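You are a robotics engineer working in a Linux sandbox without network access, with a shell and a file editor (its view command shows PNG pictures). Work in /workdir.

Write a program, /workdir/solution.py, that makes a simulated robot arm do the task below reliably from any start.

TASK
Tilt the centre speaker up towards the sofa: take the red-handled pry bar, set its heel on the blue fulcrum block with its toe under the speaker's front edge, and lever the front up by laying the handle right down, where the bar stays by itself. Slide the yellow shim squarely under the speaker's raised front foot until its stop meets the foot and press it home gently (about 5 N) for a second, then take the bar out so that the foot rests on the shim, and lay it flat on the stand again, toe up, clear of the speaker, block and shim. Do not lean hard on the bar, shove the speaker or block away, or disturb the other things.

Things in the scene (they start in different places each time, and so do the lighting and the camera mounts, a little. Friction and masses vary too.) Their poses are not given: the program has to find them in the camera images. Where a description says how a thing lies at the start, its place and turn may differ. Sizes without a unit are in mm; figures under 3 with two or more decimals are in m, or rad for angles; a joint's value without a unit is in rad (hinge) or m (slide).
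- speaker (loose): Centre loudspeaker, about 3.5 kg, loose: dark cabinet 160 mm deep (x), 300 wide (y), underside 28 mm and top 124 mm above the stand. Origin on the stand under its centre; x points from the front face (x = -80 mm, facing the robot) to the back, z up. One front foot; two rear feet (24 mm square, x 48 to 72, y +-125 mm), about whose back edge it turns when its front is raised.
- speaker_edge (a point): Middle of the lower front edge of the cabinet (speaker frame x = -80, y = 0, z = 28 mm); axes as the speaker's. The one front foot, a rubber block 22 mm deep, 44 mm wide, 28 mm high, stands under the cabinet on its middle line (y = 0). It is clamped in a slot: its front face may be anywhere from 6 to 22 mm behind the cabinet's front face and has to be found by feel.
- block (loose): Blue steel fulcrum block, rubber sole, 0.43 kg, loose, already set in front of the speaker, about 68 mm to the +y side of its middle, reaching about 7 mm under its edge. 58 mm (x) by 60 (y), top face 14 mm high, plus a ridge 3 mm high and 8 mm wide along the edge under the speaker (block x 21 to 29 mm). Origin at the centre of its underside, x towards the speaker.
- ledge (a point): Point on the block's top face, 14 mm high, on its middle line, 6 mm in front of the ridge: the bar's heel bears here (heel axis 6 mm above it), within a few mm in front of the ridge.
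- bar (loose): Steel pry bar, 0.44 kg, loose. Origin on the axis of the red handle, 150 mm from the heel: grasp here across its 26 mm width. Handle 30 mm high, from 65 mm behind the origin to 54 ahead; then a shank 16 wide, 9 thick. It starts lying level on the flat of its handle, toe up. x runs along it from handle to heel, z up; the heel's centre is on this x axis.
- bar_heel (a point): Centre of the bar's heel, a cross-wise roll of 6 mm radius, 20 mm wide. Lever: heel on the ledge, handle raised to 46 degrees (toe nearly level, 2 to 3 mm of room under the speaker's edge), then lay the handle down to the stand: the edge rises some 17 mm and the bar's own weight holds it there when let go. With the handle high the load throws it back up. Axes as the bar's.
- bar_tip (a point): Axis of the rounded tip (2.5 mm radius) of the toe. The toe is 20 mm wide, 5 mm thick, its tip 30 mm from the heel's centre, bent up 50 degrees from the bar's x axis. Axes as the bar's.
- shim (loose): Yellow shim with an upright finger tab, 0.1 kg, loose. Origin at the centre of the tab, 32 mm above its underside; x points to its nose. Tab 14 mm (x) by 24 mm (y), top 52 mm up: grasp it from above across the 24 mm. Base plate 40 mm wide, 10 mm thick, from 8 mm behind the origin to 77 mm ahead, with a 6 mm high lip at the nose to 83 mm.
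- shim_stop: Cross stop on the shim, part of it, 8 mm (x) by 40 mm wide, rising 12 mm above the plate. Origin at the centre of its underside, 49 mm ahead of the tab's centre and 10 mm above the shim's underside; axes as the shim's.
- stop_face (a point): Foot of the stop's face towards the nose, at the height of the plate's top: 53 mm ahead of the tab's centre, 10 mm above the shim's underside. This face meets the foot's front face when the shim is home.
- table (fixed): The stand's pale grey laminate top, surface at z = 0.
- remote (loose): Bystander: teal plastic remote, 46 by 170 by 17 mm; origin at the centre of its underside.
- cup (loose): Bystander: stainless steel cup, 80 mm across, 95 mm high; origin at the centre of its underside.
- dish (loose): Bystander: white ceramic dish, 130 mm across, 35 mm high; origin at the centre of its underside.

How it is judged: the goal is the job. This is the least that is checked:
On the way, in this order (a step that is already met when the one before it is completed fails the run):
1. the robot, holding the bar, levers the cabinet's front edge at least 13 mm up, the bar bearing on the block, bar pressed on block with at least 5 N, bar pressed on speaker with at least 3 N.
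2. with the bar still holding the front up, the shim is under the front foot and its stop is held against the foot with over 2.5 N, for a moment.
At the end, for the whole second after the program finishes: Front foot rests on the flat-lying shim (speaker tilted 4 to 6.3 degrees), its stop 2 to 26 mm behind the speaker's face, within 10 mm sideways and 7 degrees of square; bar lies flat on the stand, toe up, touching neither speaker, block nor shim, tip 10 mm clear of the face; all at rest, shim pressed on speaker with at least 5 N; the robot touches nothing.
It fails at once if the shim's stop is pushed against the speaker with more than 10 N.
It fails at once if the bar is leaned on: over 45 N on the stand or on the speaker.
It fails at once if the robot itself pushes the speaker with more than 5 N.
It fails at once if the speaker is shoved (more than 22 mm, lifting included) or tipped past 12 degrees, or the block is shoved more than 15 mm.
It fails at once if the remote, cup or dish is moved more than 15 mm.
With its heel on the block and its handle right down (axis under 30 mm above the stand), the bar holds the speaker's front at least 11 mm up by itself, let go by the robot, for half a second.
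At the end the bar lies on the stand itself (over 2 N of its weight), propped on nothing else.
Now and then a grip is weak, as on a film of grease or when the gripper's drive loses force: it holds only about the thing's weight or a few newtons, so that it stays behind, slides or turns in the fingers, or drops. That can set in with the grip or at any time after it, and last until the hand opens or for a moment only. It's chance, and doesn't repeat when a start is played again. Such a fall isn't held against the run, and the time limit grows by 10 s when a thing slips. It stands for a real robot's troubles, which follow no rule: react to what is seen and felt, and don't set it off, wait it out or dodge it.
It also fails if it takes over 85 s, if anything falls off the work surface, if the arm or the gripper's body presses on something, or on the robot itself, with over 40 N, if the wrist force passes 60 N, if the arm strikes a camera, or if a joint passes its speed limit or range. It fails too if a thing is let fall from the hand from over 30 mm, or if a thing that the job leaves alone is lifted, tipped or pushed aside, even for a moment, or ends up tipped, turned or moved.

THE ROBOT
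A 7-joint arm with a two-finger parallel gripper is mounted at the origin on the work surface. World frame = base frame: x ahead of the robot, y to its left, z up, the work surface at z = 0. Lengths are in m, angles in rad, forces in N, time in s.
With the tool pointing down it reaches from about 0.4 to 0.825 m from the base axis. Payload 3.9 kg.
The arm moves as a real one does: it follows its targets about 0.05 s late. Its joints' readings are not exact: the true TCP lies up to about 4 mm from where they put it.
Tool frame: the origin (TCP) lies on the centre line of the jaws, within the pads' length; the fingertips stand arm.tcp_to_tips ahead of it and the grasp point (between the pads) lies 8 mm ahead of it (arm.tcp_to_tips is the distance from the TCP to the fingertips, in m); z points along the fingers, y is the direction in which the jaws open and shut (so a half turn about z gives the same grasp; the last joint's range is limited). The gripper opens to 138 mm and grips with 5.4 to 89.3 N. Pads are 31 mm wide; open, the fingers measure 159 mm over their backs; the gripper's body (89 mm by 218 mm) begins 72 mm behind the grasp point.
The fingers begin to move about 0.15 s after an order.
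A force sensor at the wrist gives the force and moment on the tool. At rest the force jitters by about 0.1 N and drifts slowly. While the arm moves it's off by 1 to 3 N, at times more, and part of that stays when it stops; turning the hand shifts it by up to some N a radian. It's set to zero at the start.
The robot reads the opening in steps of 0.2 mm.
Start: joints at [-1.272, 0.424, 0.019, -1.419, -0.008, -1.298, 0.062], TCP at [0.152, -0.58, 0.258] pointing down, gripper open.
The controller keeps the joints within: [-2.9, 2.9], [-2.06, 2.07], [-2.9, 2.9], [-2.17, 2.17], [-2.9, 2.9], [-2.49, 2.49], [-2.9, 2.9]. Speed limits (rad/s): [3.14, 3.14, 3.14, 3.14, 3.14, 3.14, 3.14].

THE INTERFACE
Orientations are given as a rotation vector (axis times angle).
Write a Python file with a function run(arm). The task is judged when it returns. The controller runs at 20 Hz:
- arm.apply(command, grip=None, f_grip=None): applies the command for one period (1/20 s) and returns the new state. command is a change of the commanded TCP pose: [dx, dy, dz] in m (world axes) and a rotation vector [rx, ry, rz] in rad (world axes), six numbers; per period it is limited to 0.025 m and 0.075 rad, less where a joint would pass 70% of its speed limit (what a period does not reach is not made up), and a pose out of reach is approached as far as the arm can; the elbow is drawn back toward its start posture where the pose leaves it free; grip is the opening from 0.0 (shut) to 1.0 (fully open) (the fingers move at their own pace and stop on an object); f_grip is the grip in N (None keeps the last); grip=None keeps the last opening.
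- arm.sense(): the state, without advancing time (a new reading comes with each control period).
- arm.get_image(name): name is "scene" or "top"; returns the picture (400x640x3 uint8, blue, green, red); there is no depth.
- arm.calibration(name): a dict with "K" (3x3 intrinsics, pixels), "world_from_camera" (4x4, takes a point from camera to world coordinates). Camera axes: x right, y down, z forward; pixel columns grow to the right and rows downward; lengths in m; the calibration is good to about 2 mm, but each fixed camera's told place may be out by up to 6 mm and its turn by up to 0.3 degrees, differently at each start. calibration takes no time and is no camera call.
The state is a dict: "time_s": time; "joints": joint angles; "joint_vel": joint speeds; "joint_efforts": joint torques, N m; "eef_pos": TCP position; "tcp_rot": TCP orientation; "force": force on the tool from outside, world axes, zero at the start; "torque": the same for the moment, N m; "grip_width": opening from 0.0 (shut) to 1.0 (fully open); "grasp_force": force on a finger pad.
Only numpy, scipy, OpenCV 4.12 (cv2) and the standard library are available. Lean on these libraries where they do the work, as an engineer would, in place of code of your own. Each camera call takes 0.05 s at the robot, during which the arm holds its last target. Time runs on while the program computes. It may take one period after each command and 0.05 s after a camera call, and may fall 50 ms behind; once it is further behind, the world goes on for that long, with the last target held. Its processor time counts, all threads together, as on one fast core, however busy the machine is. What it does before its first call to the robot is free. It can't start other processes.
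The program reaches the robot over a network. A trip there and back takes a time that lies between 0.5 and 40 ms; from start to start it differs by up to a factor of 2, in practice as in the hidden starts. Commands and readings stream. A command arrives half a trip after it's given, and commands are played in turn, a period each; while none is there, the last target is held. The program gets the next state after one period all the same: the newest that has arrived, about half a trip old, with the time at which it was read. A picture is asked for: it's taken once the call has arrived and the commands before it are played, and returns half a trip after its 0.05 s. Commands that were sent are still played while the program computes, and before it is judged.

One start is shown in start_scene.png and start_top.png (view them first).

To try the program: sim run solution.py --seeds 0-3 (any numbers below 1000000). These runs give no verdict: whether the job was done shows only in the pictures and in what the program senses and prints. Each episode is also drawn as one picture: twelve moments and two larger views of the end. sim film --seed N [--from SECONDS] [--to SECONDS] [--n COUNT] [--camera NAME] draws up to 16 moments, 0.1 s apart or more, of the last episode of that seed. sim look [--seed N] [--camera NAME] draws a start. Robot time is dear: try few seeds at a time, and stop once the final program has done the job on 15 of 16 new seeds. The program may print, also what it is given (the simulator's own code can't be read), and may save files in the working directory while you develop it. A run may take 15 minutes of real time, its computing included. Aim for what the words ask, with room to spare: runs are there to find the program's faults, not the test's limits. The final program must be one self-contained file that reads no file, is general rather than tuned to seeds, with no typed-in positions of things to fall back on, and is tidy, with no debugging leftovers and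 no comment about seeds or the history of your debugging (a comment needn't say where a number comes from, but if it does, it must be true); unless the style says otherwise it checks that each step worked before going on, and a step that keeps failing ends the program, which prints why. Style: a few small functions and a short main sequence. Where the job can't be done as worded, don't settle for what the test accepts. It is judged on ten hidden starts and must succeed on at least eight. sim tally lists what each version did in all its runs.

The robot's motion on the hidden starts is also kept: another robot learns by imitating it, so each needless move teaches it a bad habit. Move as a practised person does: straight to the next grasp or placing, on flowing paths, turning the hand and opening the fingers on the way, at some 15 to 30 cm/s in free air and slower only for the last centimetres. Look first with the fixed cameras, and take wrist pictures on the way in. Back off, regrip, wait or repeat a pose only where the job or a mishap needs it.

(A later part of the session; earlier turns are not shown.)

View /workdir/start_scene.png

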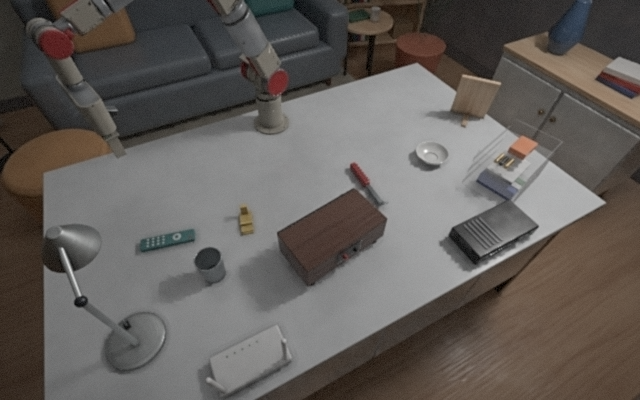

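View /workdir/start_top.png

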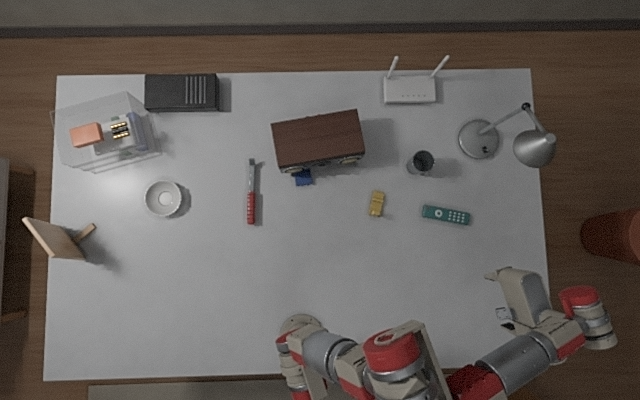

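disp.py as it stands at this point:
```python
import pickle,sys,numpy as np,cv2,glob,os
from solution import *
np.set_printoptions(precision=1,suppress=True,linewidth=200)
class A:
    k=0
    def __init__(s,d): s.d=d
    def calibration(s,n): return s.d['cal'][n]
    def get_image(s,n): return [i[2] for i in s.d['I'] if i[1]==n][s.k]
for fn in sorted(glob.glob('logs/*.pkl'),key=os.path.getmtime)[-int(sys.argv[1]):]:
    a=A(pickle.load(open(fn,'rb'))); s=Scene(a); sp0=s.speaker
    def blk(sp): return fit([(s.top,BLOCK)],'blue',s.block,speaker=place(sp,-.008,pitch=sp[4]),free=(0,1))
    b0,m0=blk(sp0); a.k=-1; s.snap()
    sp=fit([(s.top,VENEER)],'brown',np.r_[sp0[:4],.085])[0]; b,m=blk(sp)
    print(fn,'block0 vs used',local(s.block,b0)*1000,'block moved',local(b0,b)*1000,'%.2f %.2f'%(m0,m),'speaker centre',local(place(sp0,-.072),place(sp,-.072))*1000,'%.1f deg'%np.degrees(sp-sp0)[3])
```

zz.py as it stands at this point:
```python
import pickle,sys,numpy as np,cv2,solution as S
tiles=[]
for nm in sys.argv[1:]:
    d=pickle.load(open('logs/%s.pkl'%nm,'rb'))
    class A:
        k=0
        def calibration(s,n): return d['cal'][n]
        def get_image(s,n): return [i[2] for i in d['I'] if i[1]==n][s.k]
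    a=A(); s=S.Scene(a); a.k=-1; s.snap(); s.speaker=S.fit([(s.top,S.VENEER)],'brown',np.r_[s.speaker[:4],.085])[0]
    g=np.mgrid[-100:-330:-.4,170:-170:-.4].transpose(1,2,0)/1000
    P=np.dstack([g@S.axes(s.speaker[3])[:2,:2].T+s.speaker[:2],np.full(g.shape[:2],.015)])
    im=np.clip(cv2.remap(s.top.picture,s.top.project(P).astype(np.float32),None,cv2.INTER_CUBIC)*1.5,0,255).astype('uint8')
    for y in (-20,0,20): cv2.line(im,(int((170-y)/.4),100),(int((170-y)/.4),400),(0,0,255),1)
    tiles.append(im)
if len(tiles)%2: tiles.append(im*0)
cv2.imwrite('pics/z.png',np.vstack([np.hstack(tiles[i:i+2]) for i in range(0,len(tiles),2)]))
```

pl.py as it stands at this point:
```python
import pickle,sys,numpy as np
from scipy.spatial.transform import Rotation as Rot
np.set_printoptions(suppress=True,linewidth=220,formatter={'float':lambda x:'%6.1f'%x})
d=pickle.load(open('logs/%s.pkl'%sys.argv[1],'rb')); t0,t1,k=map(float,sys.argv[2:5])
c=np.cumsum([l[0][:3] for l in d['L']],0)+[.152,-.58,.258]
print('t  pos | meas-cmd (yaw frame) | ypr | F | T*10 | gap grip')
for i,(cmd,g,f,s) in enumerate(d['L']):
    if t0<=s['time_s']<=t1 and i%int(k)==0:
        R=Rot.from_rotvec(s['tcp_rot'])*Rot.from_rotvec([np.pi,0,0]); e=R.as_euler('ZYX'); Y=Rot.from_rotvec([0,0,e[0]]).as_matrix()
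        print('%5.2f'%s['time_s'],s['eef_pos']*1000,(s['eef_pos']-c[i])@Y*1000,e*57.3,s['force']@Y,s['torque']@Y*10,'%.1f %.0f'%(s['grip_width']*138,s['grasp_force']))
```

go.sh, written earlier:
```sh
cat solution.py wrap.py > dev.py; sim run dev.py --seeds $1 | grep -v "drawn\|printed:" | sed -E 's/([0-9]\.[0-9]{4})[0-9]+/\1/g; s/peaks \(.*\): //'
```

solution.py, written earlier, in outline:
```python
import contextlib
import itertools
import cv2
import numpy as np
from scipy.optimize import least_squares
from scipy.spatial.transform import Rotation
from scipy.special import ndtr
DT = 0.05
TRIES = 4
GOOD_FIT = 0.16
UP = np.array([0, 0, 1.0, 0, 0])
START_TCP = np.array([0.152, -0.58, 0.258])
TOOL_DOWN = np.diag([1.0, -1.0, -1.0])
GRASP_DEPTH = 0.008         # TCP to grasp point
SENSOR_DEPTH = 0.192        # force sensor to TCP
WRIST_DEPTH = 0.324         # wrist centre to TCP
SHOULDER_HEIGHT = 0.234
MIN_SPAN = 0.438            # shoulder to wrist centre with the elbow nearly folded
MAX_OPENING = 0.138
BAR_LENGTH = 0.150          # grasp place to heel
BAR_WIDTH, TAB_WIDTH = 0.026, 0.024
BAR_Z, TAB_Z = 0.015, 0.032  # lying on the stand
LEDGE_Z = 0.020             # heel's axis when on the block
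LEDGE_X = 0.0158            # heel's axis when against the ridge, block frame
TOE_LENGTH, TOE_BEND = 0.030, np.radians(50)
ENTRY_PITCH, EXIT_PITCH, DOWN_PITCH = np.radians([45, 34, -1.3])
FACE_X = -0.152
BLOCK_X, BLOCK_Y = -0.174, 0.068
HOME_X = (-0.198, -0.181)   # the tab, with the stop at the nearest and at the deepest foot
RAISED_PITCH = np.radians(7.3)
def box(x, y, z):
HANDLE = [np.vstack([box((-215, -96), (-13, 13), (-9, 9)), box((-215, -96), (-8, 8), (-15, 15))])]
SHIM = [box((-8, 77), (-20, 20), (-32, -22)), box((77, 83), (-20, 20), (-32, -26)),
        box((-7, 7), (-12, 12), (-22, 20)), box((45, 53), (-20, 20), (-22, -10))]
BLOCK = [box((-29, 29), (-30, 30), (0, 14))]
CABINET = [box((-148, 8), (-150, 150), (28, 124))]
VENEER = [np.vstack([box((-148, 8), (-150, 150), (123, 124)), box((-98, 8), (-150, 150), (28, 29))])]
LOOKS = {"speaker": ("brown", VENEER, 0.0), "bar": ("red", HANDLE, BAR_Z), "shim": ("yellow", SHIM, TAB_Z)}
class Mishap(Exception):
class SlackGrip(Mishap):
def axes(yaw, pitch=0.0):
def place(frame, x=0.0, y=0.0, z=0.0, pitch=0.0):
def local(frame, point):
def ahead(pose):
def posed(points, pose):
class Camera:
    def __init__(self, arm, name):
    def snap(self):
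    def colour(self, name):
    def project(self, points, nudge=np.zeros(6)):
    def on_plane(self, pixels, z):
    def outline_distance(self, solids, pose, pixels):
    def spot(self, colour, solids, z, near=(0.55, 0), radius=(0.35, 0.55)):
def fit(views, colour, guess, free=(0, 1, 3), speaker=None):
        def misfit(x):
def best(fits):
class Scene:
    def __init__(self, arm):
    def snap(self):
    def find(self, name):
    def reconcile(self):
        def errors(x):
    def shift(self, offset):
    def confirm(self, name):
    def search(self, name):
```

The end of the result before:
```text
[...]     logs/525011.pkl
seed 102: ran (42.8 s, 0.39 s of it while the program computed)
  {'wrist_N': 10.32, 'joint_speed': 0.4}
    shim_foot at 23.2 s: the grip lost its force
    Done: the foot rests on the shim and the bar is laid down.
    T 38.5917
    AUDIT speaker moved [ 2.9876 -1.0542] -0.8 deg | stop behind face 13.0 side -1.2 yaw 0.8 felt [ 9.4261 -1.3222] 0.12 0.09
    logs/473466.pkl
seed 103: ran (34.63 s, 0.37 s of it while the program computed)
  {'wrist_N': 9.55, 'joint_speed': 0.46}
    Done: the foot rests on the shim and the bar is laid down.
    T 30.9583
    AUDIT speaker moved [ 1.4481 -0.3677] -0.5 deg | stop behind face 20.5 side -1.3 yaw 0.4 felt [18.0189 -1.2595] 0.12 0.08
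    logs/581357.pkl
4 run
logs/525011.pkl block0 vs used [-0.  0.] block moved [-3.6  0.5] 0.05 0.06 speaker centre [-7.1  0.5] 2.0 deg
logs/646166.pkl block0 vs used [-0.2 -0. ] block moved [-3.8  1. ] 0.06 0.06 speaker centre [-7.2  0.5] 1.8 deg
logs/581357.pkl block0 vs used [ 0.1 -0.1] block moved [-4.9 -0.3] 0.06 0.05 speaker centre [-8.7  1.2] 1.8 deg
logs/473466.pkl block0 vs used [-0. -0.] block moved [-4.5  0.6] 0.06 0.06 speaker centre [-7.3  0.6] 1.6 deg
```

```bash
cd /workdir && sh go.sh 104-109; python3 disp.py 6
```

```text
seed 104: ran (37.1 s, 0.38 s of it while the program computed)
  {'wrist_N': 12.86, 'joint_speed': 0.4}
    Done: the foot rests on the shim and the bar is laid down.
    T 33.0333
    AUDIT speaker moved [ 3.2324 -0.5903] -0.6 deg | stop behind face 25.1 side 0.1 yaw 0.6 felt [22.2042 -1.2383] 0.13 0.09
    logs/710965.pkl
seed 105: ran (34.48 s, 0.37 s of it while the program computed)
  {'wrist_N': 9.48, 'joint_speed': 0.42}
    Done: the foot rests on the shim and the bar is laid down.
    T 30.4167
    AUDIT speaker moved [ 1.9177 -0.135 ] -0.3 deg | stop behind face 23.5 side -1.6 yaw 0.3 felt [19.4634 -0.8078] 0.14 0.11
    logs/434796.pkl
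seed 106: ran (34.73 s, 0.33 s of it while the program computed)
  {'wrist_N': 10.05, 'joint_speed': 0.4}
    Done: the foot rests on the shim and the bar is laid down.
    T 30.9167
    AUDIT speaker moved [ 1.6682 -0.8461] -0.6 deg | stop behind face 14.0 side 1.9 yaw 0.6 felt [ 9.6447 -1.0073] 0.10 0.09
    logs/449017.pkl
seed 107: ran (35.31 s, 0.39 s of it while the program computed)
  {'wrist_N': 10.89, 'joint_speed': 0.4}
    Done: the foot rests on the shim and the bar is laid down.
    T 31.6417
    AUDIT speaker moved [ 1.6094 -0.3852] -0.5 deg | stop behind face 17.7 side 1.7 yaw 0.4 felt [12.3387 -1.2305] 0.12 0.12
    logs/409389.pkl
seed 108: ran (35.2 s, 0.32 s of it while the program computed)
  {'wrist_N': 11.43, 'joint_speed': 0.4}
    Done: the foot rests on the shim and the bar is laid down.
    T 31.1417
    AUDIT speaker moved [1.2231 0.0637] -0.1 deg | stop behind face 28.7 side 1.8 yaw 0.1 felt [22.5072 -0.5751] 0.09 0.10
    logs/653600.pkl
seed 109: ran (39.24 s, 0.37 s of it while the program computed)
  {'wrist_N': 10.78, 'joint_speed': 0.38}
    shim_foot at 17.4 s: the grip lost its force
    Done: the foot rests on the shim and the bar is laid down.
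    T 34.975
    AUDIT speaker moved [ 1.8508 -0.1974] -0.3 deg | stop behind face 26.1 side 0.3 yaw 0.1 felt [22.0027 -0.8667] 0.13 0.09
    logs/526695.pkl
6 run
logs/449017.pkl block0 vs used [-0.1  0.1] block moved [-3.8 -0.1] 0.06 0.07 speaker centre [-7.6  0.5] 1.6 deg
logs/434796.pkl block0 vs used [-0.1 -0. ] block moved [-3.   1.1] 0.06 0.07 speaker centre [-5.9  0.8] 1.5 deg
logs/710965.pkl block0 vs used [-0.  0.] block moved [-4.   0.6] 0.05 0.06 speaker centre [-5.6  0.8] 1.6 deg
logs/409389.pkl block0 vs used [-0.2  0. ] block moved [-4.7  1.6] 0.06 0.07 speaker centre [-6.6  0.4] 1.2 deg
logs/653600.pkl block0 vs used [ 0.  -0.2] block moved [-6.6  1.1] 0.07 0.06 speaker centre [-5.1  0. ] 1.3 deg
logs/526695.pkl block0 vs used [ 0.  -0.1] block moved [-6.3  0.5] 0.05 0.07 speaker centre [-5.2  0.5] 1.2 deg
```

```bash
cd /workdir && cat > pr.py <<'E'
import pickle,sys,glob,os,numpy as np
from scipy.spatial.transform import Rotation as Rot
for fn in sorted(glob.glob('logs/*.pkl'),key=os.path.getmtime)[-int(sys.argv[1]):]:
    L=pickle.load(open(fn,'rb'))['L']
    held=[i for i,l in enumerate(L) if l[2]==50 and l[1]==0]; e=held[-1]
    s=L[e][3]; y=(Rot.from_rotvec(s['tcp_rot'])*Rot.from_rotvec([np.pi,0,0])).as_euler('ZYX')[0]; Y=Rot.from_rotvec([0,0,y]).as_matrix()
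    W=np.array([np.r_[l[3]['force']@Y,l[3]['torque']@Y] for l in L]); z=W[e+6:e+8].mean(0); z2=W[e-50:e-42].mean(0)
    w=W[e-20:e+1]-z2; pk=-(W[e-45:e+5,0]-z2[0]).min()
    print(fn,'press fx mean %.1f peak %.1f fz %.1f lever %.3f'%(-w[:,0].mean(),pk,w[:,2].mean(),(w[:,4].mean()+.04*w[:,2].mean())/-w[:,0].mean()))
E
python3 pr.py 10; python3 zz.py 653600 526695 449017 2>&1 | tail -3
```

View /workdir/pics/z.png

```text
logs/525011.pkl press fx mean 5.4 peak 5.6 fz 2.2 lever 0.208
logs/646166.pkl press fx mean 5.0 peak 5.7 fz 2.6 lever 0.208
logs/581357.pkl press fx mean 5.7 peak 6.3 fz 3.1 lever 0.190
logs/473466.pkl press fx mean 4.6 peak 5.0 fz 1.8 lever 0.230
logs/449017.pkl press fx mean 5.3 peak 6.0 fz 3.5 lever 0.219
logs/434796.pkl press fx mean 5.2 peak 5.5 fz 2.2 lever 0.205
logs/710965.pkl press fx mean 4.1 peak 7.7 fz 0.3 lever 0.238
logs/409389.pkl press fx mean 4.9 peak 5.6 fz 2.5 lever 0.219
logs/653600.pkl press fx mean 5.2 peak 6.7 fz 1.3 lever 0.205
logs/526695.pkl press fx mean 6.0 peak 6.9 fz 3.1 lever 0.190
```

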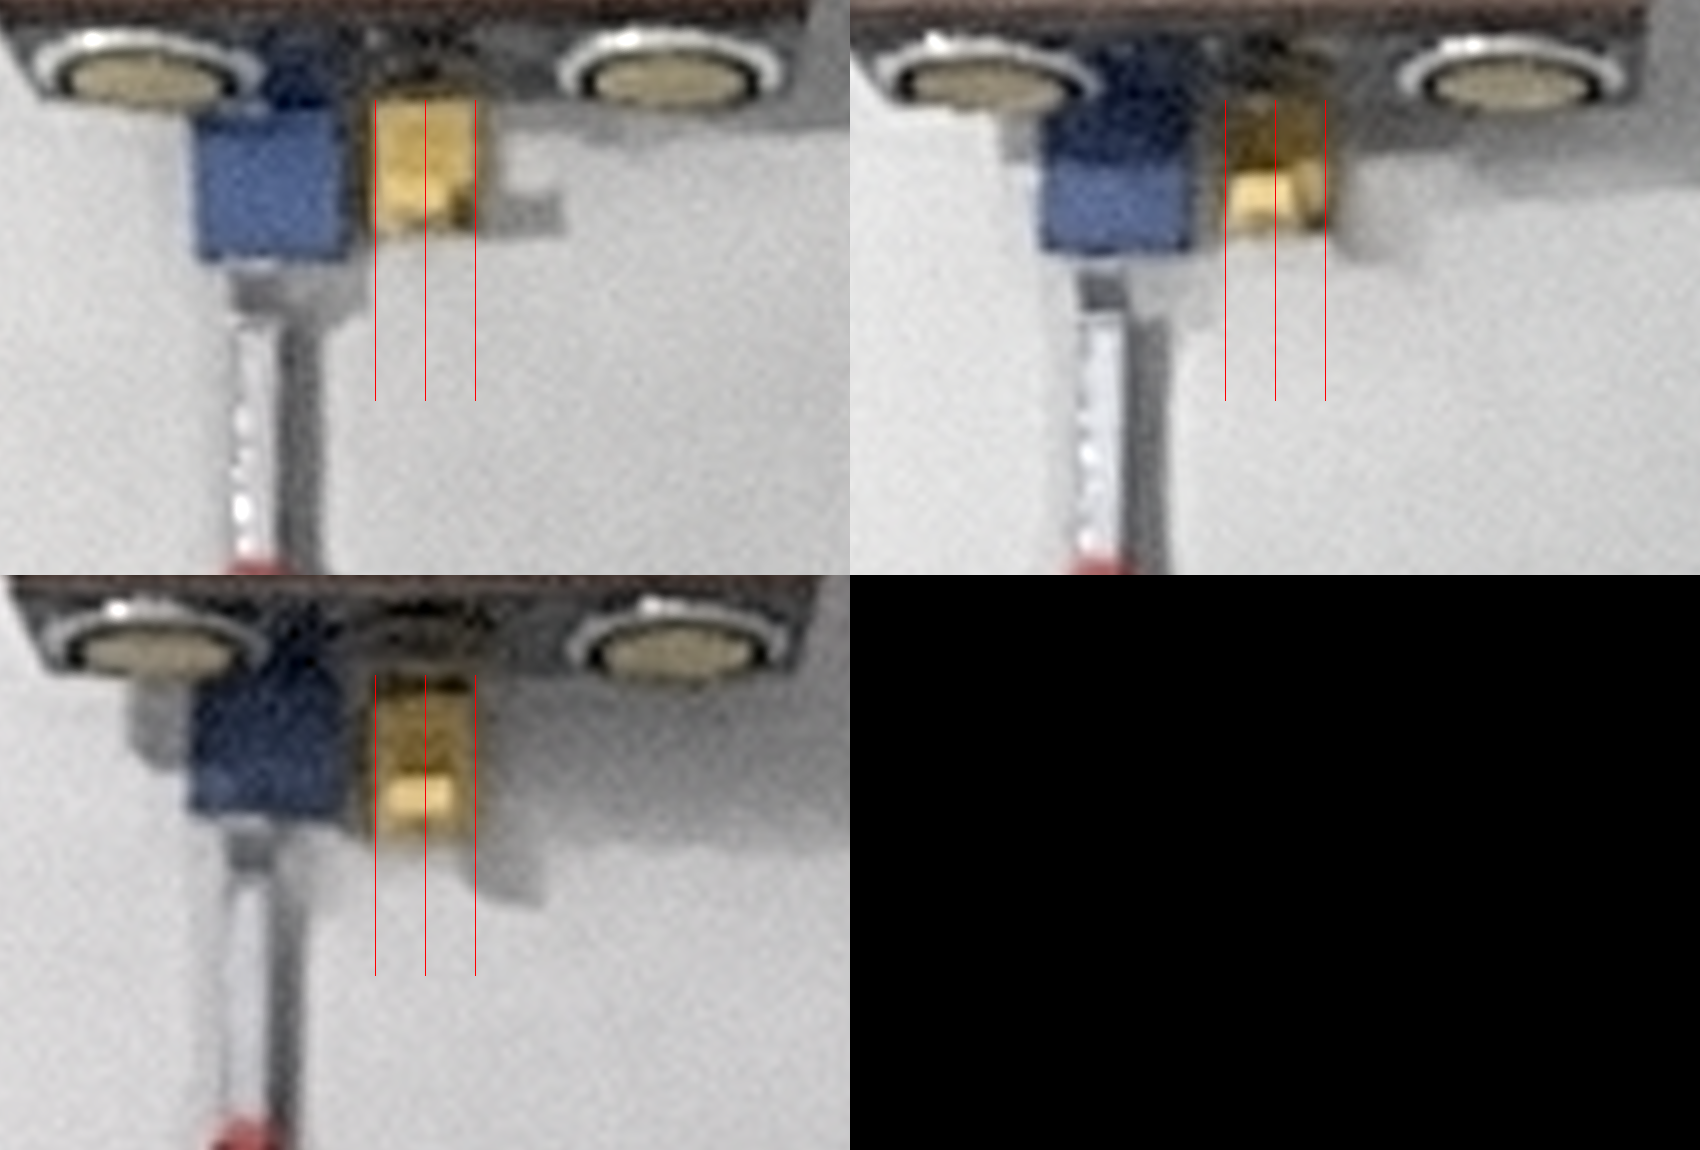

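```bash
cd /workdir && python3 - <<'E'
import pickle
L=pickle.load(open('logs/710965.pkl','rb'))['L']
e=[i for i,l in enumerate(L) if l[2]==50 and l[1]==0][-1]; t=L[e][3]['time_s']
import os; os.system('python3 pl.py 710965 %f %f 1'%(t-2.2,t+.3))
E
```

```bash
cd /workdir && sh go.sh 110-115; python3 disp.py 6; python3 pr.py 6
```

```text
t  pos | meas-cmd (yaw frame) | ypr | F | T*10 | gap grip
22.98 [ 578.6   20.1   54.1] [  -0.1   -0.3   -0.5] [  -6.3   -8.0    0.0] [  -0.5    0.8   -0.6] [   0.2    2.5   -0.2] 23.7 50
23.02 [ 579.1   20.1   54.0] [  -0.1   -0.3   -0.6] [  -6.3   -8.0    0.0] [  -0.3    0.6   -1.3] [   0.2    2.3   -0.2] 23.7 50
23.07 [ 579.5   20.1   54.0] [  -0.1   -0.3   -0.4] [  -6.3   -8.0    0.0] [  -0.2    0.9   -1.0] [   0.1    2.4   -0.2] 23.7 50
23.12 [ 580.1   20.0   54.0] [  -0.0   -0.3   -0.5] [  -6.3   -8.0    0.0] [   0.1    0.6   -0.7] [   0.2    2.3   -0.2] 23.7 50
23.18 [ 580.5   20.0   54.0] [  -0.1   -0.3   -0.6] [  -6.3   -8.0    0.0] [  -0.5    0.5   -0.8] [   0.2    2.4   -0.1] 23.7 50
23.23 [ 581.0   19.9   54.0] [  -0.1   -0.3   -0.6] [  -6.3   -8.0    0.0] [  -0.7    0.8   -0.5] [   0.2    2.4   -0.2] 23.7 50
23.27 [ 581.6   19.8   54.1] [  -0.0   -0.3   -0.5] [  -6.3   -8.0    0.0] [  -0.4    0.6   -0.1] [   0.2    2.3   -0.2] 23.7 50
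23.32 [ 582.1   19.8   54.1] [  -0.1   -0.3   -0.6] [  -6.3   -8.0    0.0] [  -0.8    0.7   -0.8] [   0.2    2.4   -0.3] 23.7 50
23.38 [ 582.6   19.7   54.2] [  -0.1   -0.3   -0.4] [  -6.3   -8.0    0.0] [  -0.9    0.6   -0.9] [   0.2    2.3   -0.2] 23.7 50
23.43 [ 583.1   19.7   54.2] [   0.0   -0.3   -0.4] [  -6.3   -8.0    0.0] [  -0.6    0.9   -0.9] [   0.2    2.3   -0.2] 23.7 50
23.48 [ 583.6   19.6   54.1] [  -0.1   -0.3   -0.5] [  -6.3   -8.0    0.0] [  -0.5    1.1   -0.6] [   0.2    2.7   -0.2] 23.7 50
23.52 [ 583.7   19.6   54.0] [  -0.4   -0.3   -0.6] [  -6.3   -8.0   -0.0] [  -1.1    1.1   -0.7] [   0.1    3.9   -0.2] 23.7 50
23.57 [ 583.8   19.5   53.8] [  -0.8   -0.4   -0.8] [  -6.1   -7.9   -0.0] [  -1.9    1.3   -0.9] [   0.2    5.0    0.2] 23.7 50
23.62 [ 583.9   19.5   53.7] [  -1.3   -0.4   -0.9] [  -6.2   -7.9   -0.0] [  -2.8    1.0   -0.6] [   0.2    6.8    0.0] 23.7 50
23.68 [ 583.9   19.5   53.6] [  -1.8   -0.4   -1.0] [  -6.2   -7.8   -0.0] [  -3.9    0.4    0.6] [  -0.3    8.6    0.0] 23.7 50
23.73 [ 584.0   19.5   53.6] [  -0.7   -0.4   -1.5] [  -6.2   -7.8   -0.0] [  -4.3    0.4    1.3] [  -0.5    9.8    0.0] 23.7 50
23.77 [ 584.0   19.6   53.6] [  -0.5   -0.3   -1.7] [  -6.2   -7.8   -0.0] [  -4.6    0.5    1.6] [  -0.4   10.1    0.2] 23.7 50
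23.82 [ 583.9   19.6   53.6] [  -0.5   -0.3   -1.9] [  -6.2   -7.8   -0.1] [  -4.4    0.0    1.1] [  -0.9    9.6   -0.2] 23.7 50
23.88 [ 584.0   19.6   53.6] [  -0.6   -0.3   -1.8] [  -6.2   -7.8   -0.1] [  -4.3    0.3    1.2] [  -0.8    9.8   -0.1] 23.7 50
23.93 [ 584.0   19.6   53.6] [  -0.7   -0.3   -1.9] [  -6.2   -7.8   -0.1] [  -4.5    0.4    1.2] [  -0.6    9.6    0.1] 23.7 50
23.98 [ 584.0   19.6   53.6] [  -0.7   -0.3   -2.0] [  -6.2   -7.8   -0.1] [  -4.8    0.1    1.5] [  -0.6    9.7    0.1] 23.7 50
24.02 [ 583.9   19.7   53.6] [  -0.7   -0.2   -2.1] [  -6.3   -7.8   -0.1] [  -4.4    0.3    1.2] [  -0.5    9.6    0.0] 23.7 50
24.07 [ 583.9   19.7   53.6] [  -0.8   -0.2   -2.1] [  -6.3   -7.8   -0.1] [  -4.5    0.1    0.8] [  -0.6    9.6    0.1] 23.7 50
24.12 [ 584.0   19.6   53.6] [  -0.8   -0.3   -2.1] [  -6.3   -7.8   -0.1] [  -4.5    0.3    0.9] [  -0.5    9.7    0.1] 23.7 50
24.18 [ 583.9   19.6   53.6] [  -0.9   -0.3   -2.2] [  -6.3   -7.8   -0.1] [  -4.9    0.8    1.2] [   0.6    9.9    0.6] 23.7 50
24.23 [ 583.9   19.6   53.6] [  -0.8   -0.3   -2.3] [  -6.3   -7.8   -0.1] [  -4.9    0.9    1.2] [   0.9   10.0    0.6] 23.7 50
24.27 [ 584.0   19.6   53.6] [  -0.8   -0.3   -2.4] [  -6.3   -7.8   -0.0] [  -4.8    0.4    2.0] [  -0.2   10.1    0.4] 23.7 50
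24.32 [ 583.9   19.7   53.6] [  -0.8   -0.2   -2.7] [  -6.3   -7.8   -0.0] [  -4.7    0.2    1.6] [  -0.1   10.2    0.3] 23.7 50
24.38 [ 583.9   19.7   53.5] [  -0.8   -0.2   -2.7] [  -6.3   -7.8   -0.0] [  -4.7    0.4    1.4] [  -0.2   10.3    0.3] 23.7 50
24.43 [ 584.0   19.6   53.6] [  -0.8   -0.3   -2.7] [  -6.3   -7.8   -0.0] [  -4.9    0.7    1.6] [   0.4   10.5    0.5] 23.7 50
24.48 [ 583.9   19.6   53.6] [  -0.8   -0.3   -2.8] [  -6.3   -7.8   -0.0] [  -4.8    0.7    0.9] [   0.4   10.4    0.6] 23.7 50
24.52 [ 584.0   19.6   53.8] [  -0.8   -0.3   -2.5] [  -6.3   -7.8   -0.0] [  -4.0    1.0    0.3] [   0.4   10.5    0.5] 23.7 50
24.57 [ 584.1   19.6   53.9] [  -0.9   -0.3   -2.3] [  -6.3   -7.8   -0.0] [  -4.1    0.7   -0.4] [   0.5   10.5    0.6] 23.7 50
24.62 [ 584.1   19.6   53.9] [  -1.1   -0.3   -2.2] [  -6.3   -7.8   -0.0] [  -4.4    1.0   -0.5] [   0.4   12.0    0.7] 23.7 50
24.68 [ 584.1   19.6   54.1] [  -0.6   -0.3   -2.1] [  -6.3   -7.8   -0.0] [  -4.7    1.0   -0.7] [   0.4   12.8    0.8] 23.7 50
24.73 [ 584.2   19.5   54.3] [  -0.5   -0.3   -1.8] [  -6.3   -7.8   -0.0] [  -5.0    1.0   -1.7] [   0.2   12.9    0.6] 23.7 50
24.77 [ 584.3   19.6   54.6] [  -0.6   -0.3   -1.3] [  -6.3   -7.8   -0.0] [  -4.7    0.6   -1.7] [   0.0   13.2    0.6] 23.7 50
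24.82 [ 584.2   19.6   54.6] [  -0.6   -0.3   -1.4] [  -6.3   -7.8   -0.0] [  -4.6    0.6   -1.8] [   0.2   13.0    0.6] 23.7 50
24.88 [ 584.3   19.6   54.6] [  -0.5   -0.3   -1.3] [  -6.3   -7.9   -0.0] [  -4.6    0.5   -2.0] [   0.2   13.0    0.5] 23.7 50
24.93 [ 584.3   19.6   54.7] [  -0.6   -0.2   -1.2] [  -6.3   -7.9   -0.0] [  -4.5    1.0   -1.9] [   0.3   13.3    0.7] 23.7 50
24.98 [ 584.3   19.6   54.7] [  -0.6   -0.3   -1.1] [  -6.3   -7.9   -0.0] [  -4.3    1.0   -2.3] [   0.6   13.3    0.6] 23.7 50
25.02 [ 584.3   19.5   54.8] [  -0.5   -0.3   -1.0] [  -6.3   -7.9   -0.0] [  -4.5    1.0   -1.7] [   0.5   13.5    0.6] 23.7 50
25.07 [ 584.4   19.6   54.9] [  -0.4   -0.3   -1.0] [  -6.3   -7.9   -0.0] [  -4.4    1.1   -2.2] [   0.5   13.5    0.6] 23.7 50
25.12 [ 584.3   19.5   54.9] [  -0.6   -0.3   -0.8] [  -6.3   -7.9   -0.0] [  -4.8    0.9   -2.1] [   0.8   13.8    0.7] 23.7 50
25.18 [ 584.3   19.5   55.0] [  -0.4   -0.4   -0.8] [  -6.3   -7.9   -0.0] [  -5.0    1.2   -2.4] [   1.5   14.0    1.0] 23.7 50
25.23 [ 584.4   19.5   55.1] [   2.7   -0.3   -0.7] [  -6.3   -7.9    0.0] [  -5.2    1.2   -3.5] [   0.8   15.5    0.8] 23.7 50
25.27 [ 584.5   19.5   56.4] [   2.8   -0.3    0.6] [  -6.4   -8.0    0.0] [  -8.2    0.2   -2.6] [  -0.8   20.2    0.5] 23.7 50
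25.32 [ 585.0   19.7   57.4] [   3.2   -0.1    1.6] [  -6.4   -8.1    0.1] [  -7.4    0.9   -2.1] [  -0.2   20.3    0.5] 23.7 50
25.38 [ 589.1   19.6   58.5] [   7.3    0.3    2.8] [  -6.7   -8.7    0.2] [  -1.1    2.2    0.3] [   0.3    2.7   -0.2] 28.2 0
25.43 [ 593.7   19.3   60.4] [  11.9    0.5    4.6] [  -6.7   -9.6    0.3] [   3.7    1.0    1.2] [   0.0   -1.6   -0.1] 38.1 0
25.48 [ 590.7   18.8   59.7] [   9.0   -0.3    3.9] [  -6.7   -9.1    0.2] [   1.6    1.9   -0.9] [  -0.0    0.1   -0.2] 43.3 0
```

```text
seed 110: ran (37.28 s, 0.33 s of it while the program computed)
  {'wrist_N': 10.43, 'joint_speed': 0.39}
    Done: the foot rests on the shim and the bar is laid down.
    T 33.0333
    AUDIT speaker moved [ 2.1996 -0.7182] -0.6 deg | stop behind face 20.6 side -0.6 yaw 0.3 felt [17.6625 -1.1007] 0.12 0.09
    logs/514554.pkl
seed 111: ran (35.11 s, 0.39 s of it while the program computed)
  {'wrist_N': 10.8, 'joint_speed': 0.39}
    Done: the foot rests on the shim and the bar is laid down.
    T 31.2833
    AUDIT speaker moved [ 0.8145 -0.3693] -0.4 deg | stop behind face 19.7 side 2.1 yaw 0.4 felt [12.4266 -1.2245] 0.12 0.12
    logs/761750.pkl
seed 112: ran (45.67 s, 0.35 s of it while the program computed)
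  {'wrist_N': 9.72, 'joint_speed': 0.47}
    clear_lane at 6.0 s: the grip lost its force
    Done: the foot rests on the shim and the bar is laid down.
    T 41.0083
    AUDIT speaker moved [ 3.1978 -0.5584] -0.8 deg | stop behind face 24.7 side 2.7 yaw 0.7 felt [18.3995 -1.6427] 0.14 0.11
    logs/418162.pkl
seed 113: ran (35.13 s, 0.38 s of it while the program computed)
  {'wrist_N': 10.79, 'joint_speed': 0.41}
    Done: the foot rests on the shim and the bar is laid down.
    T 31.275
    AUDIT speaker moved [ 1.7405 -0.3688] -0.4 deg | stop behind face 28.1 side -2.5 yaw 0.3 felt [24.0615 -1.0278] 0.11 0.10
    logs/488497.pkl
seed 114: ran (42.1 s, 0.34 s of it while the program computed)
  {'wrist_N': 13.18, 'joint_speed': 0.47}
    lever_up at 6.4 s: the bar has turned in the fingers
    Done: the foot rests on the shim and the bar is laid down.
    T 38.6167
    AUDIT speaker moved [ 2.7457 -0.7175] -0.6 deg | stop behind face 20.4 side -1.8 yaw 0.6 felt [16.5317 -1.5244] 0.11 0.09
    logs/743561.pkl
seed 115: ran (34.87 s, 0.35 s of it while the program computed)
  {'wrist_N': 11.59, 'joint_speed': 0.41}
    Done: the foot rests on the shim and the bar is laid down.
    T 31.0833
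    AUDIT speaker moved [ 0.559  -0.1185] -0.1 deg | stop behind face 20.8 side 2.0 yaw 0.1 felt [13.7358 -0.7539] 0.09 0.11
    logs/389905.pkl
6 run
logs/488497.pkl block0 vs used [0.  0.1] block moved [-4.9  1.3] 0.06 0.06 speaker centre [-8.   0.6] 2.2 deg
logs/514554.pkl block0 vs used [-0.1 -0. ] block moved [-6.9 -0.5] 0.06 0.07 speaker centre [-7.9  0.7] 1.7 deg
logs/761750.pkl block0 vs used [-0.1 -0.1] block moved [-6.3  1.3] 0.06 0.07 speaker centre [-8.6  0.3] 1.7 deg
logs/418162.pkl block0 vs used [-0.2  0.2] block moved [-3.   0.8] 0.07 0.08 speaker centre [-7.6  1.1] 1.6 deg
logs/389905.pkl block0 vs used [-0.1  0.1] block moved [-4.2  0.8] 0.06 0.06 speaker centre [-8.   0.2] 1.6 deg
logs/743561.pkl block0 vs used [-0.   0.1] block moved [-5.3 -0.3] 0.06 0.07 speaker centre [-5.8 -0.1] 1.5 deg
logs/488497.pkl press fx mean 4.7 peak 6.3 fz 1.8 lever 0.216
logs/514554.pkl press fx mean 6.6 peak 7.9 fz 3.5 lever 0.205
logs/761750.pkl press fx mean 4.3 peak 6.7 fz 1.2 lever 0.227
logs/418162.pkl press fx mean 5.2 peak 5.6 fz 2.1 lever 0.207
logs/389905.pkl press fx mean 6.0 peak 6.6 fz 2.8 lever 0.199
logs/743561.pkl press fx mean 5.4 peak 5.7 fz 2.3 lever 0.206
```

```bash
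cd /workdir && python3 - <<'E'
import pickle
L=pickle.load(open('logs/514554.pkl','rb'))['L']
e=[i for i,l in enumerate(L) if l[2]==50 and l[1]==0][-1]; t=L[e][3]['time_s']
import os; os.system('python3 pl.py 514554 %f %f 2'%(t-1.8,t+.4))
E
md5sum solution.py; sim run solution.py --seeds 116-117; grep -n -i "dbg\|seed\|debug" solution.py; sim tally | tail -25
```

```text
t  pos | meas-cmd (yaw frame) | ypr | F | T*10 | gap grip
23.43 [ 548.0  104.7   53.9] [  -0.1   -0.3   -0.5] [   2.3   -4.0    0.0] [   0.1    3.2   -0.8] [  -0.9    1.3    0.4] 23.7 50
23.52 [ 549.0  104.8   53.9] [  -0.1   -0.4   -0.5] [   2.3   -4.0    0.0] [   0.2    3.7   -0.7] [  -1.1    1.4    0.3] 23.7 50
23.62 [ 550.0  104.8   53.9] [  -0.1   -0.3   -0.5] [   2.3   -4.0    0.0] [   0.5    3.0   -0.5] [  -1.0    1.4    0.5] 23.7 50
23.73 [ 551.0  104.9   53.9] [  -0.2   -0.4   -0.5] [   2.3   -4.0    0.0] [   0.3    2.9   -0.9] [  -1.0    1.4    0.4] 23.7 50
23.82 [ 551.9  104.9   53.9] [  -0.2   -0.4   -0.5] [   2.3   -4.0    0.0] [  -0.3    3.1    0.1] [  -0.8    2.8    0.4] 23.7 50
23.93 [ 552.0  104.9   53.7] [  -1.1   -0.4   -0.8] [   2.2   -3.9    0.0] [  -1.3    3.1    0.1] [  -0.5    5.0    0.3] 23.7 50
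24.02 [ 552.2  105.1   53.6] [  -1.2   -0.2   -1.3] [   2.0   -3.8    0.0] [  -3.2    3.5    1.2] [   0.0    8.4    0.4] 23.7 50
24.12 [ 552.2  105.0   53.6] [  -0.8   -0.2   -1.5] [   2.0   -3.8    0.0] [  -3.4    3.5    1.2] [  -0.2    8.8    0.4] 23.7 50
24.23 [ 552.2  105.0   53.5] [  -0.7   -0.2   -1.8] [   2.0   -3.7   -0.0] [  -4.5    3.5    2.0] [  -0.0    9.8    0.4] 23.7 50
24.32 [ 552.1  105.0   53.4] [  -0.5   -0.2   -2.1] [   2.0   -3.7   -0.0] [  -4.9    3.6    2.4] [   0.1   10.8    0.3] 23.7 50
24.43 [ 552.1  105.0   53.4] [  -0.3   -0.2   -2.4] [   2.1   -3.7   -0.0] [  -5.4    3.5    2.9] [  -0.2   11.7    0.1] 23.7 50
24.52 [ 552.1  105.0   53.3] [  -0.0   -0.3   -2.8] [   2.1   -3.7   -0.1] [  -5.8    3.3    3.3] [  -0.4   12.4    0.1] 23.7 50
24.62 [ 552.2  105.0   53.2] [   0.3   -0.2   -3.2] [   2.1   -3.7   -0.1] [  -6.4    3.0    4.2] [  -0.7   13.3    0.1] 23.7 50
24.73 [ 552.2  105.0   53.3] [   0.6   -0.2   -3.5] [   2.1   -3.7   -0.1] [  -6.4    3.1    3.0] [  -0.9   13.6    0.1] 23.7 50
24.82 [ 552.2  105.1   53.4] [   0.6   -0.2   -3.3] [   2.1   -3.7   -0.1] [  -7.1    2.9    3.3] [  -0.9   14.2   -0.1] 23.7 50
24.93 [ 552.3  105.1   53.5] [   1.1   -0.2   -3.5] [   2.1   -3.7   -0.1] [  -7.0    2.4    2.6] [  -1.3   14.9   -0.1] 23.7 50
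25.02 [ 552.3  105.1   53.6] [   1.0   -0.1   -3.1] [   2.1   -3.7   -0.1] [  -7.3    2.9    2.1] [  -1.3   15.4   -0.2] 23.7 50
25.12 [ 552.4  105.1   53.7] [   1.5   -0.1   -3.4] [   2.1   -3.7   -0.1] [  -7.6    2.5    1.4] [  -1.8   15.6   -0.3] 23.7 50
25.23 [ 552.4  105.1   53.8] [   1.5   -0.1   -3.1] [   2.1   -3.7   -0.1] [  -7.3    2.9    1.7] [  -1.8   16.6   -0.2] 23.7 50
25.32 [ 552.1  104.8   54.2] [   4.2   -0.4   -2.7] [   2.1   -3.9   -0.0] [  -0.7    3.2   -1.7] [  -0.4    4.2    0.5] 23.7 50
25.43 [ 552.5  104.7   55.4] [   4.5   -0.6   -1.5] [   2.2   -4.2   -0.0] [  -0.6    3.0   -0.0] [  -1.0    1.0    0.3] 28.2 0
25.52 [ 551.8  105.2   56.3] [   3.9   -0.0   -0.7] [   2.2   -4.3    0.0] [   0.2    3.3    0.2] [  -0.8    1.0    0.4] 43.3 0
25.62 [ 550.7  105.3   56.8] [   3.0    0.1   -1.6] [   2.3   -4.2    0.0] [  -0.0    3.2   -0.3] [  -0.9    1.1    0.4] 45.7 0
5012408d78c955847fdb5ccc0d323ca0  solution.py
seed 116: ran (33.34 s, 0.07 s of it while the program computed)
  peaks (forces smoothed over 0.04 s; joint_speed as a share of its limit): {'wrist_N': 10.47, 'joint_speed': 0.49}
  printed:
    lever_up at 3.4 s: the grip lost its force
    Done: the foot rests on the shim and the bar is laid down.
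seed 117: ran (33.77 s, 0.07 s of it while the program computed)
  peaks (forces smoothed over 0.04 s; joint_speed as a share of its limit): {'wrist_N': 8.75, 'joint_speed': 0.4}
  printed:
    Done: the foot rests on the shim and the bar is laid down.
seed 116 drawn, picture: /workdir/pics/film_100_116.png
seed 117 drawn, picture: /workdir/pics/film_100_117.png
2 run
versions 1-14: 60 runs
version 15, dev.py: 1 runs, on seeds 2; peak wrist force 24 N, highest fall 0 mm, largest shift of a thing to be left alone 11 mm
version 16, dev.py: 4 runs, on seeds 8-11; peak wrist force 13 N, highest fall 0 mm, largest shift of a thing to be left alone 10 mm
version 17, dev.py: 1 runs, on seeds 2; peak wrist force 14 N, highest fall 0 mm, largest shift of a thing to be left alone 10 mm
version 18, dev.py: 2 runs, on seeds 12-13; peak wrist force 29 N, highest fall 0 mm, largest shift of a thing to be left alone 73 mm
version 19, dev.py: 1 runs, on seeds 12; peak wrist force 27 N, highest fall 0 mm, largest shift of a thing to be left alone 10 mm
version 20, dev.py: 1 runs, on seeds 2; peak wrist force 16 N, highest fall 0 mm, largest shift of a thing to be left alone 10 mm
version 21, dev.py: 1 runs, on seeds 12; peak wrist force 11 N, highest fall 0 mm, largest shift of a thing to be left alone 12 mm
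version 22, dev.py: 4 runs, on seeds 12-15; peak wrist force 13 N, highest fall 0 mm, largest shift of a thing to be left alone 16 mm
version 23, dev.py: 4 runs, on seeds 14,16-17,20; peak wrist force 12 N, highest fall 0 mm, largest shift of a thing to be left alone 10 mm
version 24, dev.py: 3 runs, on seeds 2,8,12; peak wrist force 18 N, highest fall 0 mm, largest shift of a thing to be left alone 10 mm
version 25, dev.py: 16 runs, on seeds 100-115; peak wrist force 13 N, highest fall 1 mm, largest shift of a thing to be left alone 11 mm
version 26, solution.py as it stands: 2 runs, on seeds 116-117; peak wrist force 10 N, highest fall 3 mm, largest shift of a thing to be left alone 11 mm
```

```bash
cd /workdir && cat > v5.py <<'E'
import pickle,numpy as np,glob,os
from solution import *
np.set_printoptions(precision=1,suppress=True,linewidth=200)
class A:
    k=0
    def __init__(s,d): s.d=d
    def calibration(s,n): return s.d['cal'][n]
    def get_image(s,n): return [i[2] for i in s.d['I'] if i[1]==n][s.k]
for fn in sorted(glob.glob('logs/*.pkl'),key=os.path.getmtime)[-16:]:
    a=A(pickle.load(open(fn,'rb'))); s=Scene(a); a.k=1; s.top.snap()
    sp,m0=fit([(s.top,VENEER)],'brown',np.r_[s.speaker[:4],RAISED_PITCH])
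    b,m=fit([(s.top,BLOCK)],'blue',s.block,speaker=sp,free=(0,1))
    c=[posed(np.array([-.072,0,0]),p) for p in (s.speaker,sp)]
    print(fn,'block',local(s.block,b)*1000,'%.2f'%m,'speaker origin',(c[1]-c[0])*1000,'%.1f'%(np.linalg.norm(c[1]-c[0])*1000))
E
python3 v5.py
```

View /workdir/pics/film_100_116.png

View /workdir/pics/film_100_117.png

```text
logs/525011.pkl block [ 3.3 -0.4] 0.21 speaker origin [-9.3  0.   9.1] 13.1
logs/646166.pkl block [ 5.4 -0.2] 0.23 speaker origin [-8.7  1.9  9.1] 12.7
logs/581357.pkl block [3.3 0.2] 0.21 speaker origin [-9.7 -0.5  9.1] 13.3
logs/473466.pkl block [ 3.5 -0.5] 0.22 speaker origin [-9.7  1.2  9.1] 13.4
logs/449017.pkl block [ 4.8 -0.5] 0.22 speaker origin [-8.7  0.8  9.1] 12.7
logs/434796.pkl block [ 5.7 -0.6] 0.22 speaker origin [-7.3  0.5  9.1] 11.7
logs/710965.pkl block [ 3.1 -0.1] 0.21 speaker origin [-8.2  1.7  9.1] 12.4
logs/409389.pkl block [ 4.9 -0. ] 0.20 speaker origin [-7.7 -0.6  9.1] 12.0
logs/653600.pkl block [3.8 0.2] 0.21 speaker origin [-5.9  0.2  9.1] 10.9
logs/526695.pkl block [2.2 0.3] 0.19 speaker origin [-6.5  0.8  9.1] 11.2
logs/488497.pkl block [4.6 0.3] 0.24 speaker origin [-9.3  0.1  9.1] 13.0
logs/514554.pkl block [ 3.4 -0.5] 0.21 speaker origin [-9.6  0.6  9.1] 13.3
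logs/761750.pkl block [3.6 0.4] 0.22 speaker origin [-8.8 -0.5  9.1] 12.7
logs/418162.pkl block [4.1 0.3] 0.25 speaker origin [-9.9  2.5  9.1] 13.7
logs/389905.pkl block [1.7 0.1] 0.20 speaker origin [-8.  -0.9  9.1] 12.2
logs/743561.pkl block [ 4.  -0.8] 0.23 speaker origin [-8.  -0.9  9.1] 12.2
```

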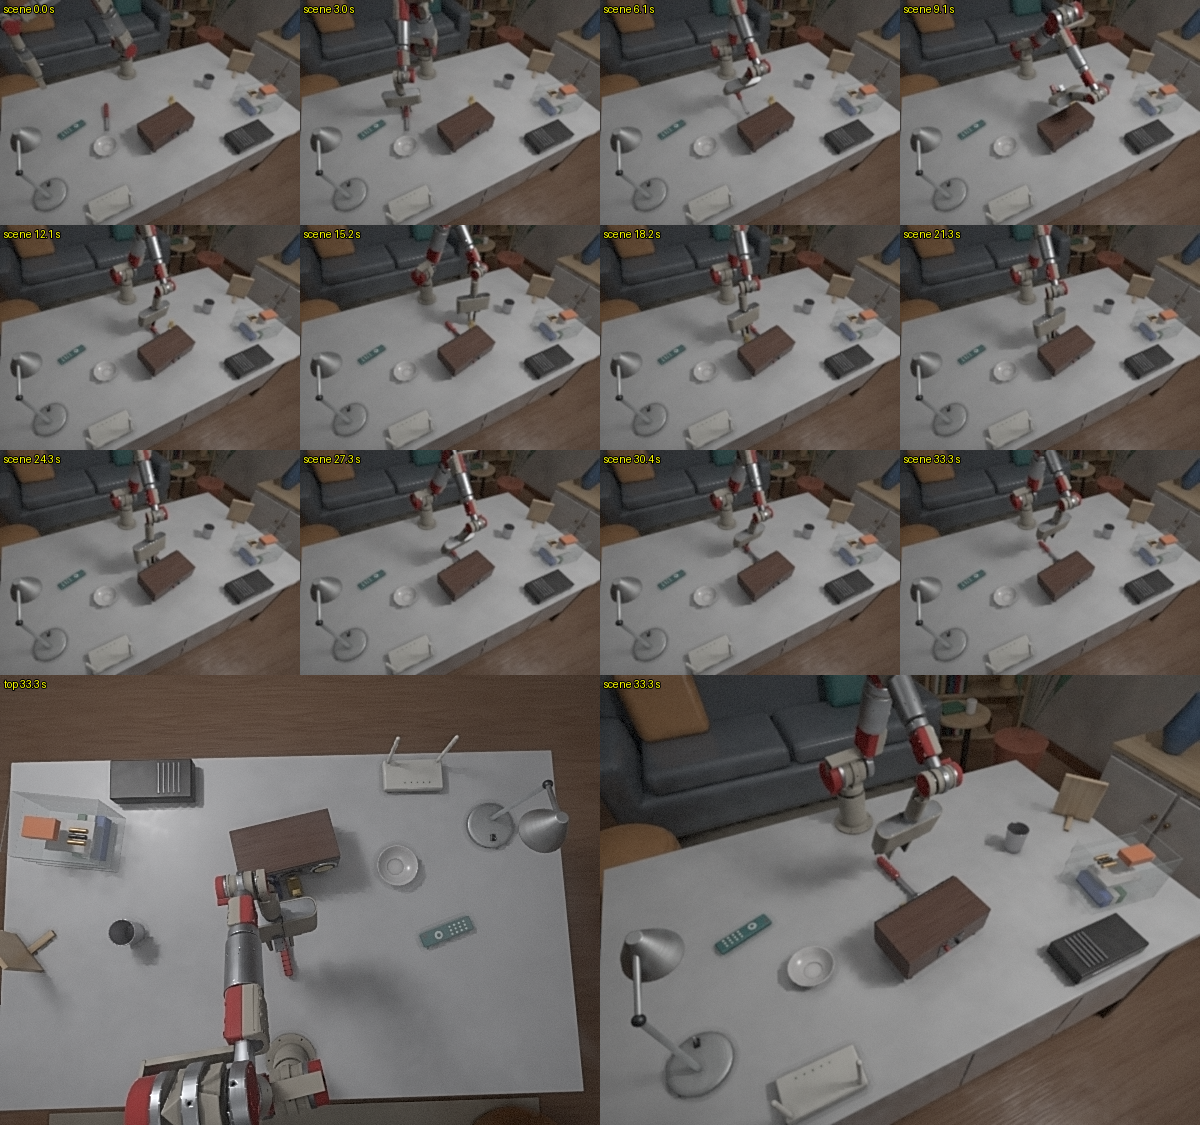

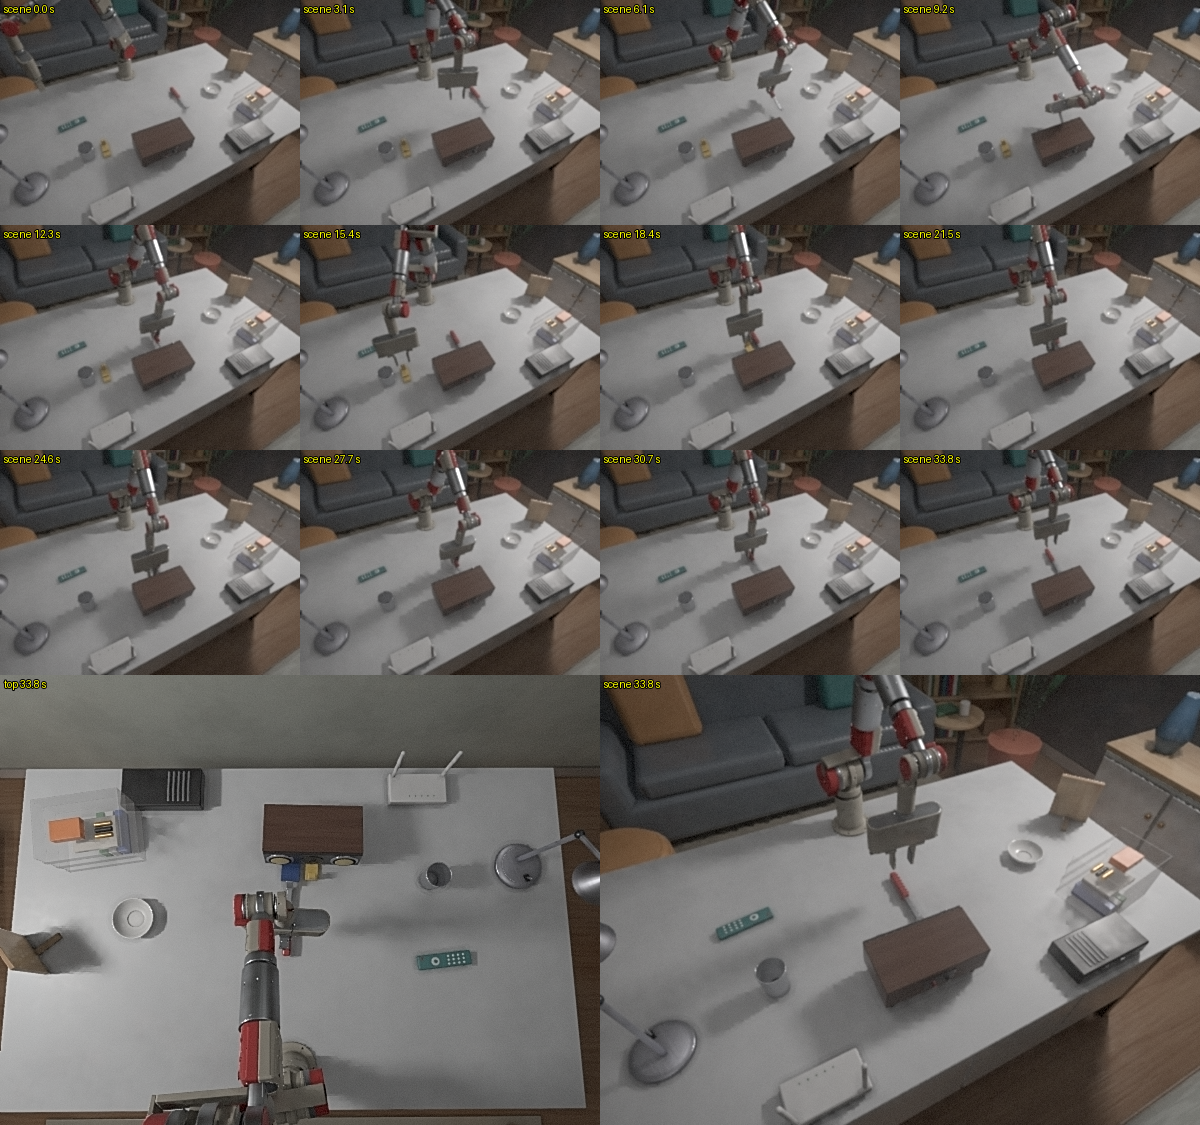

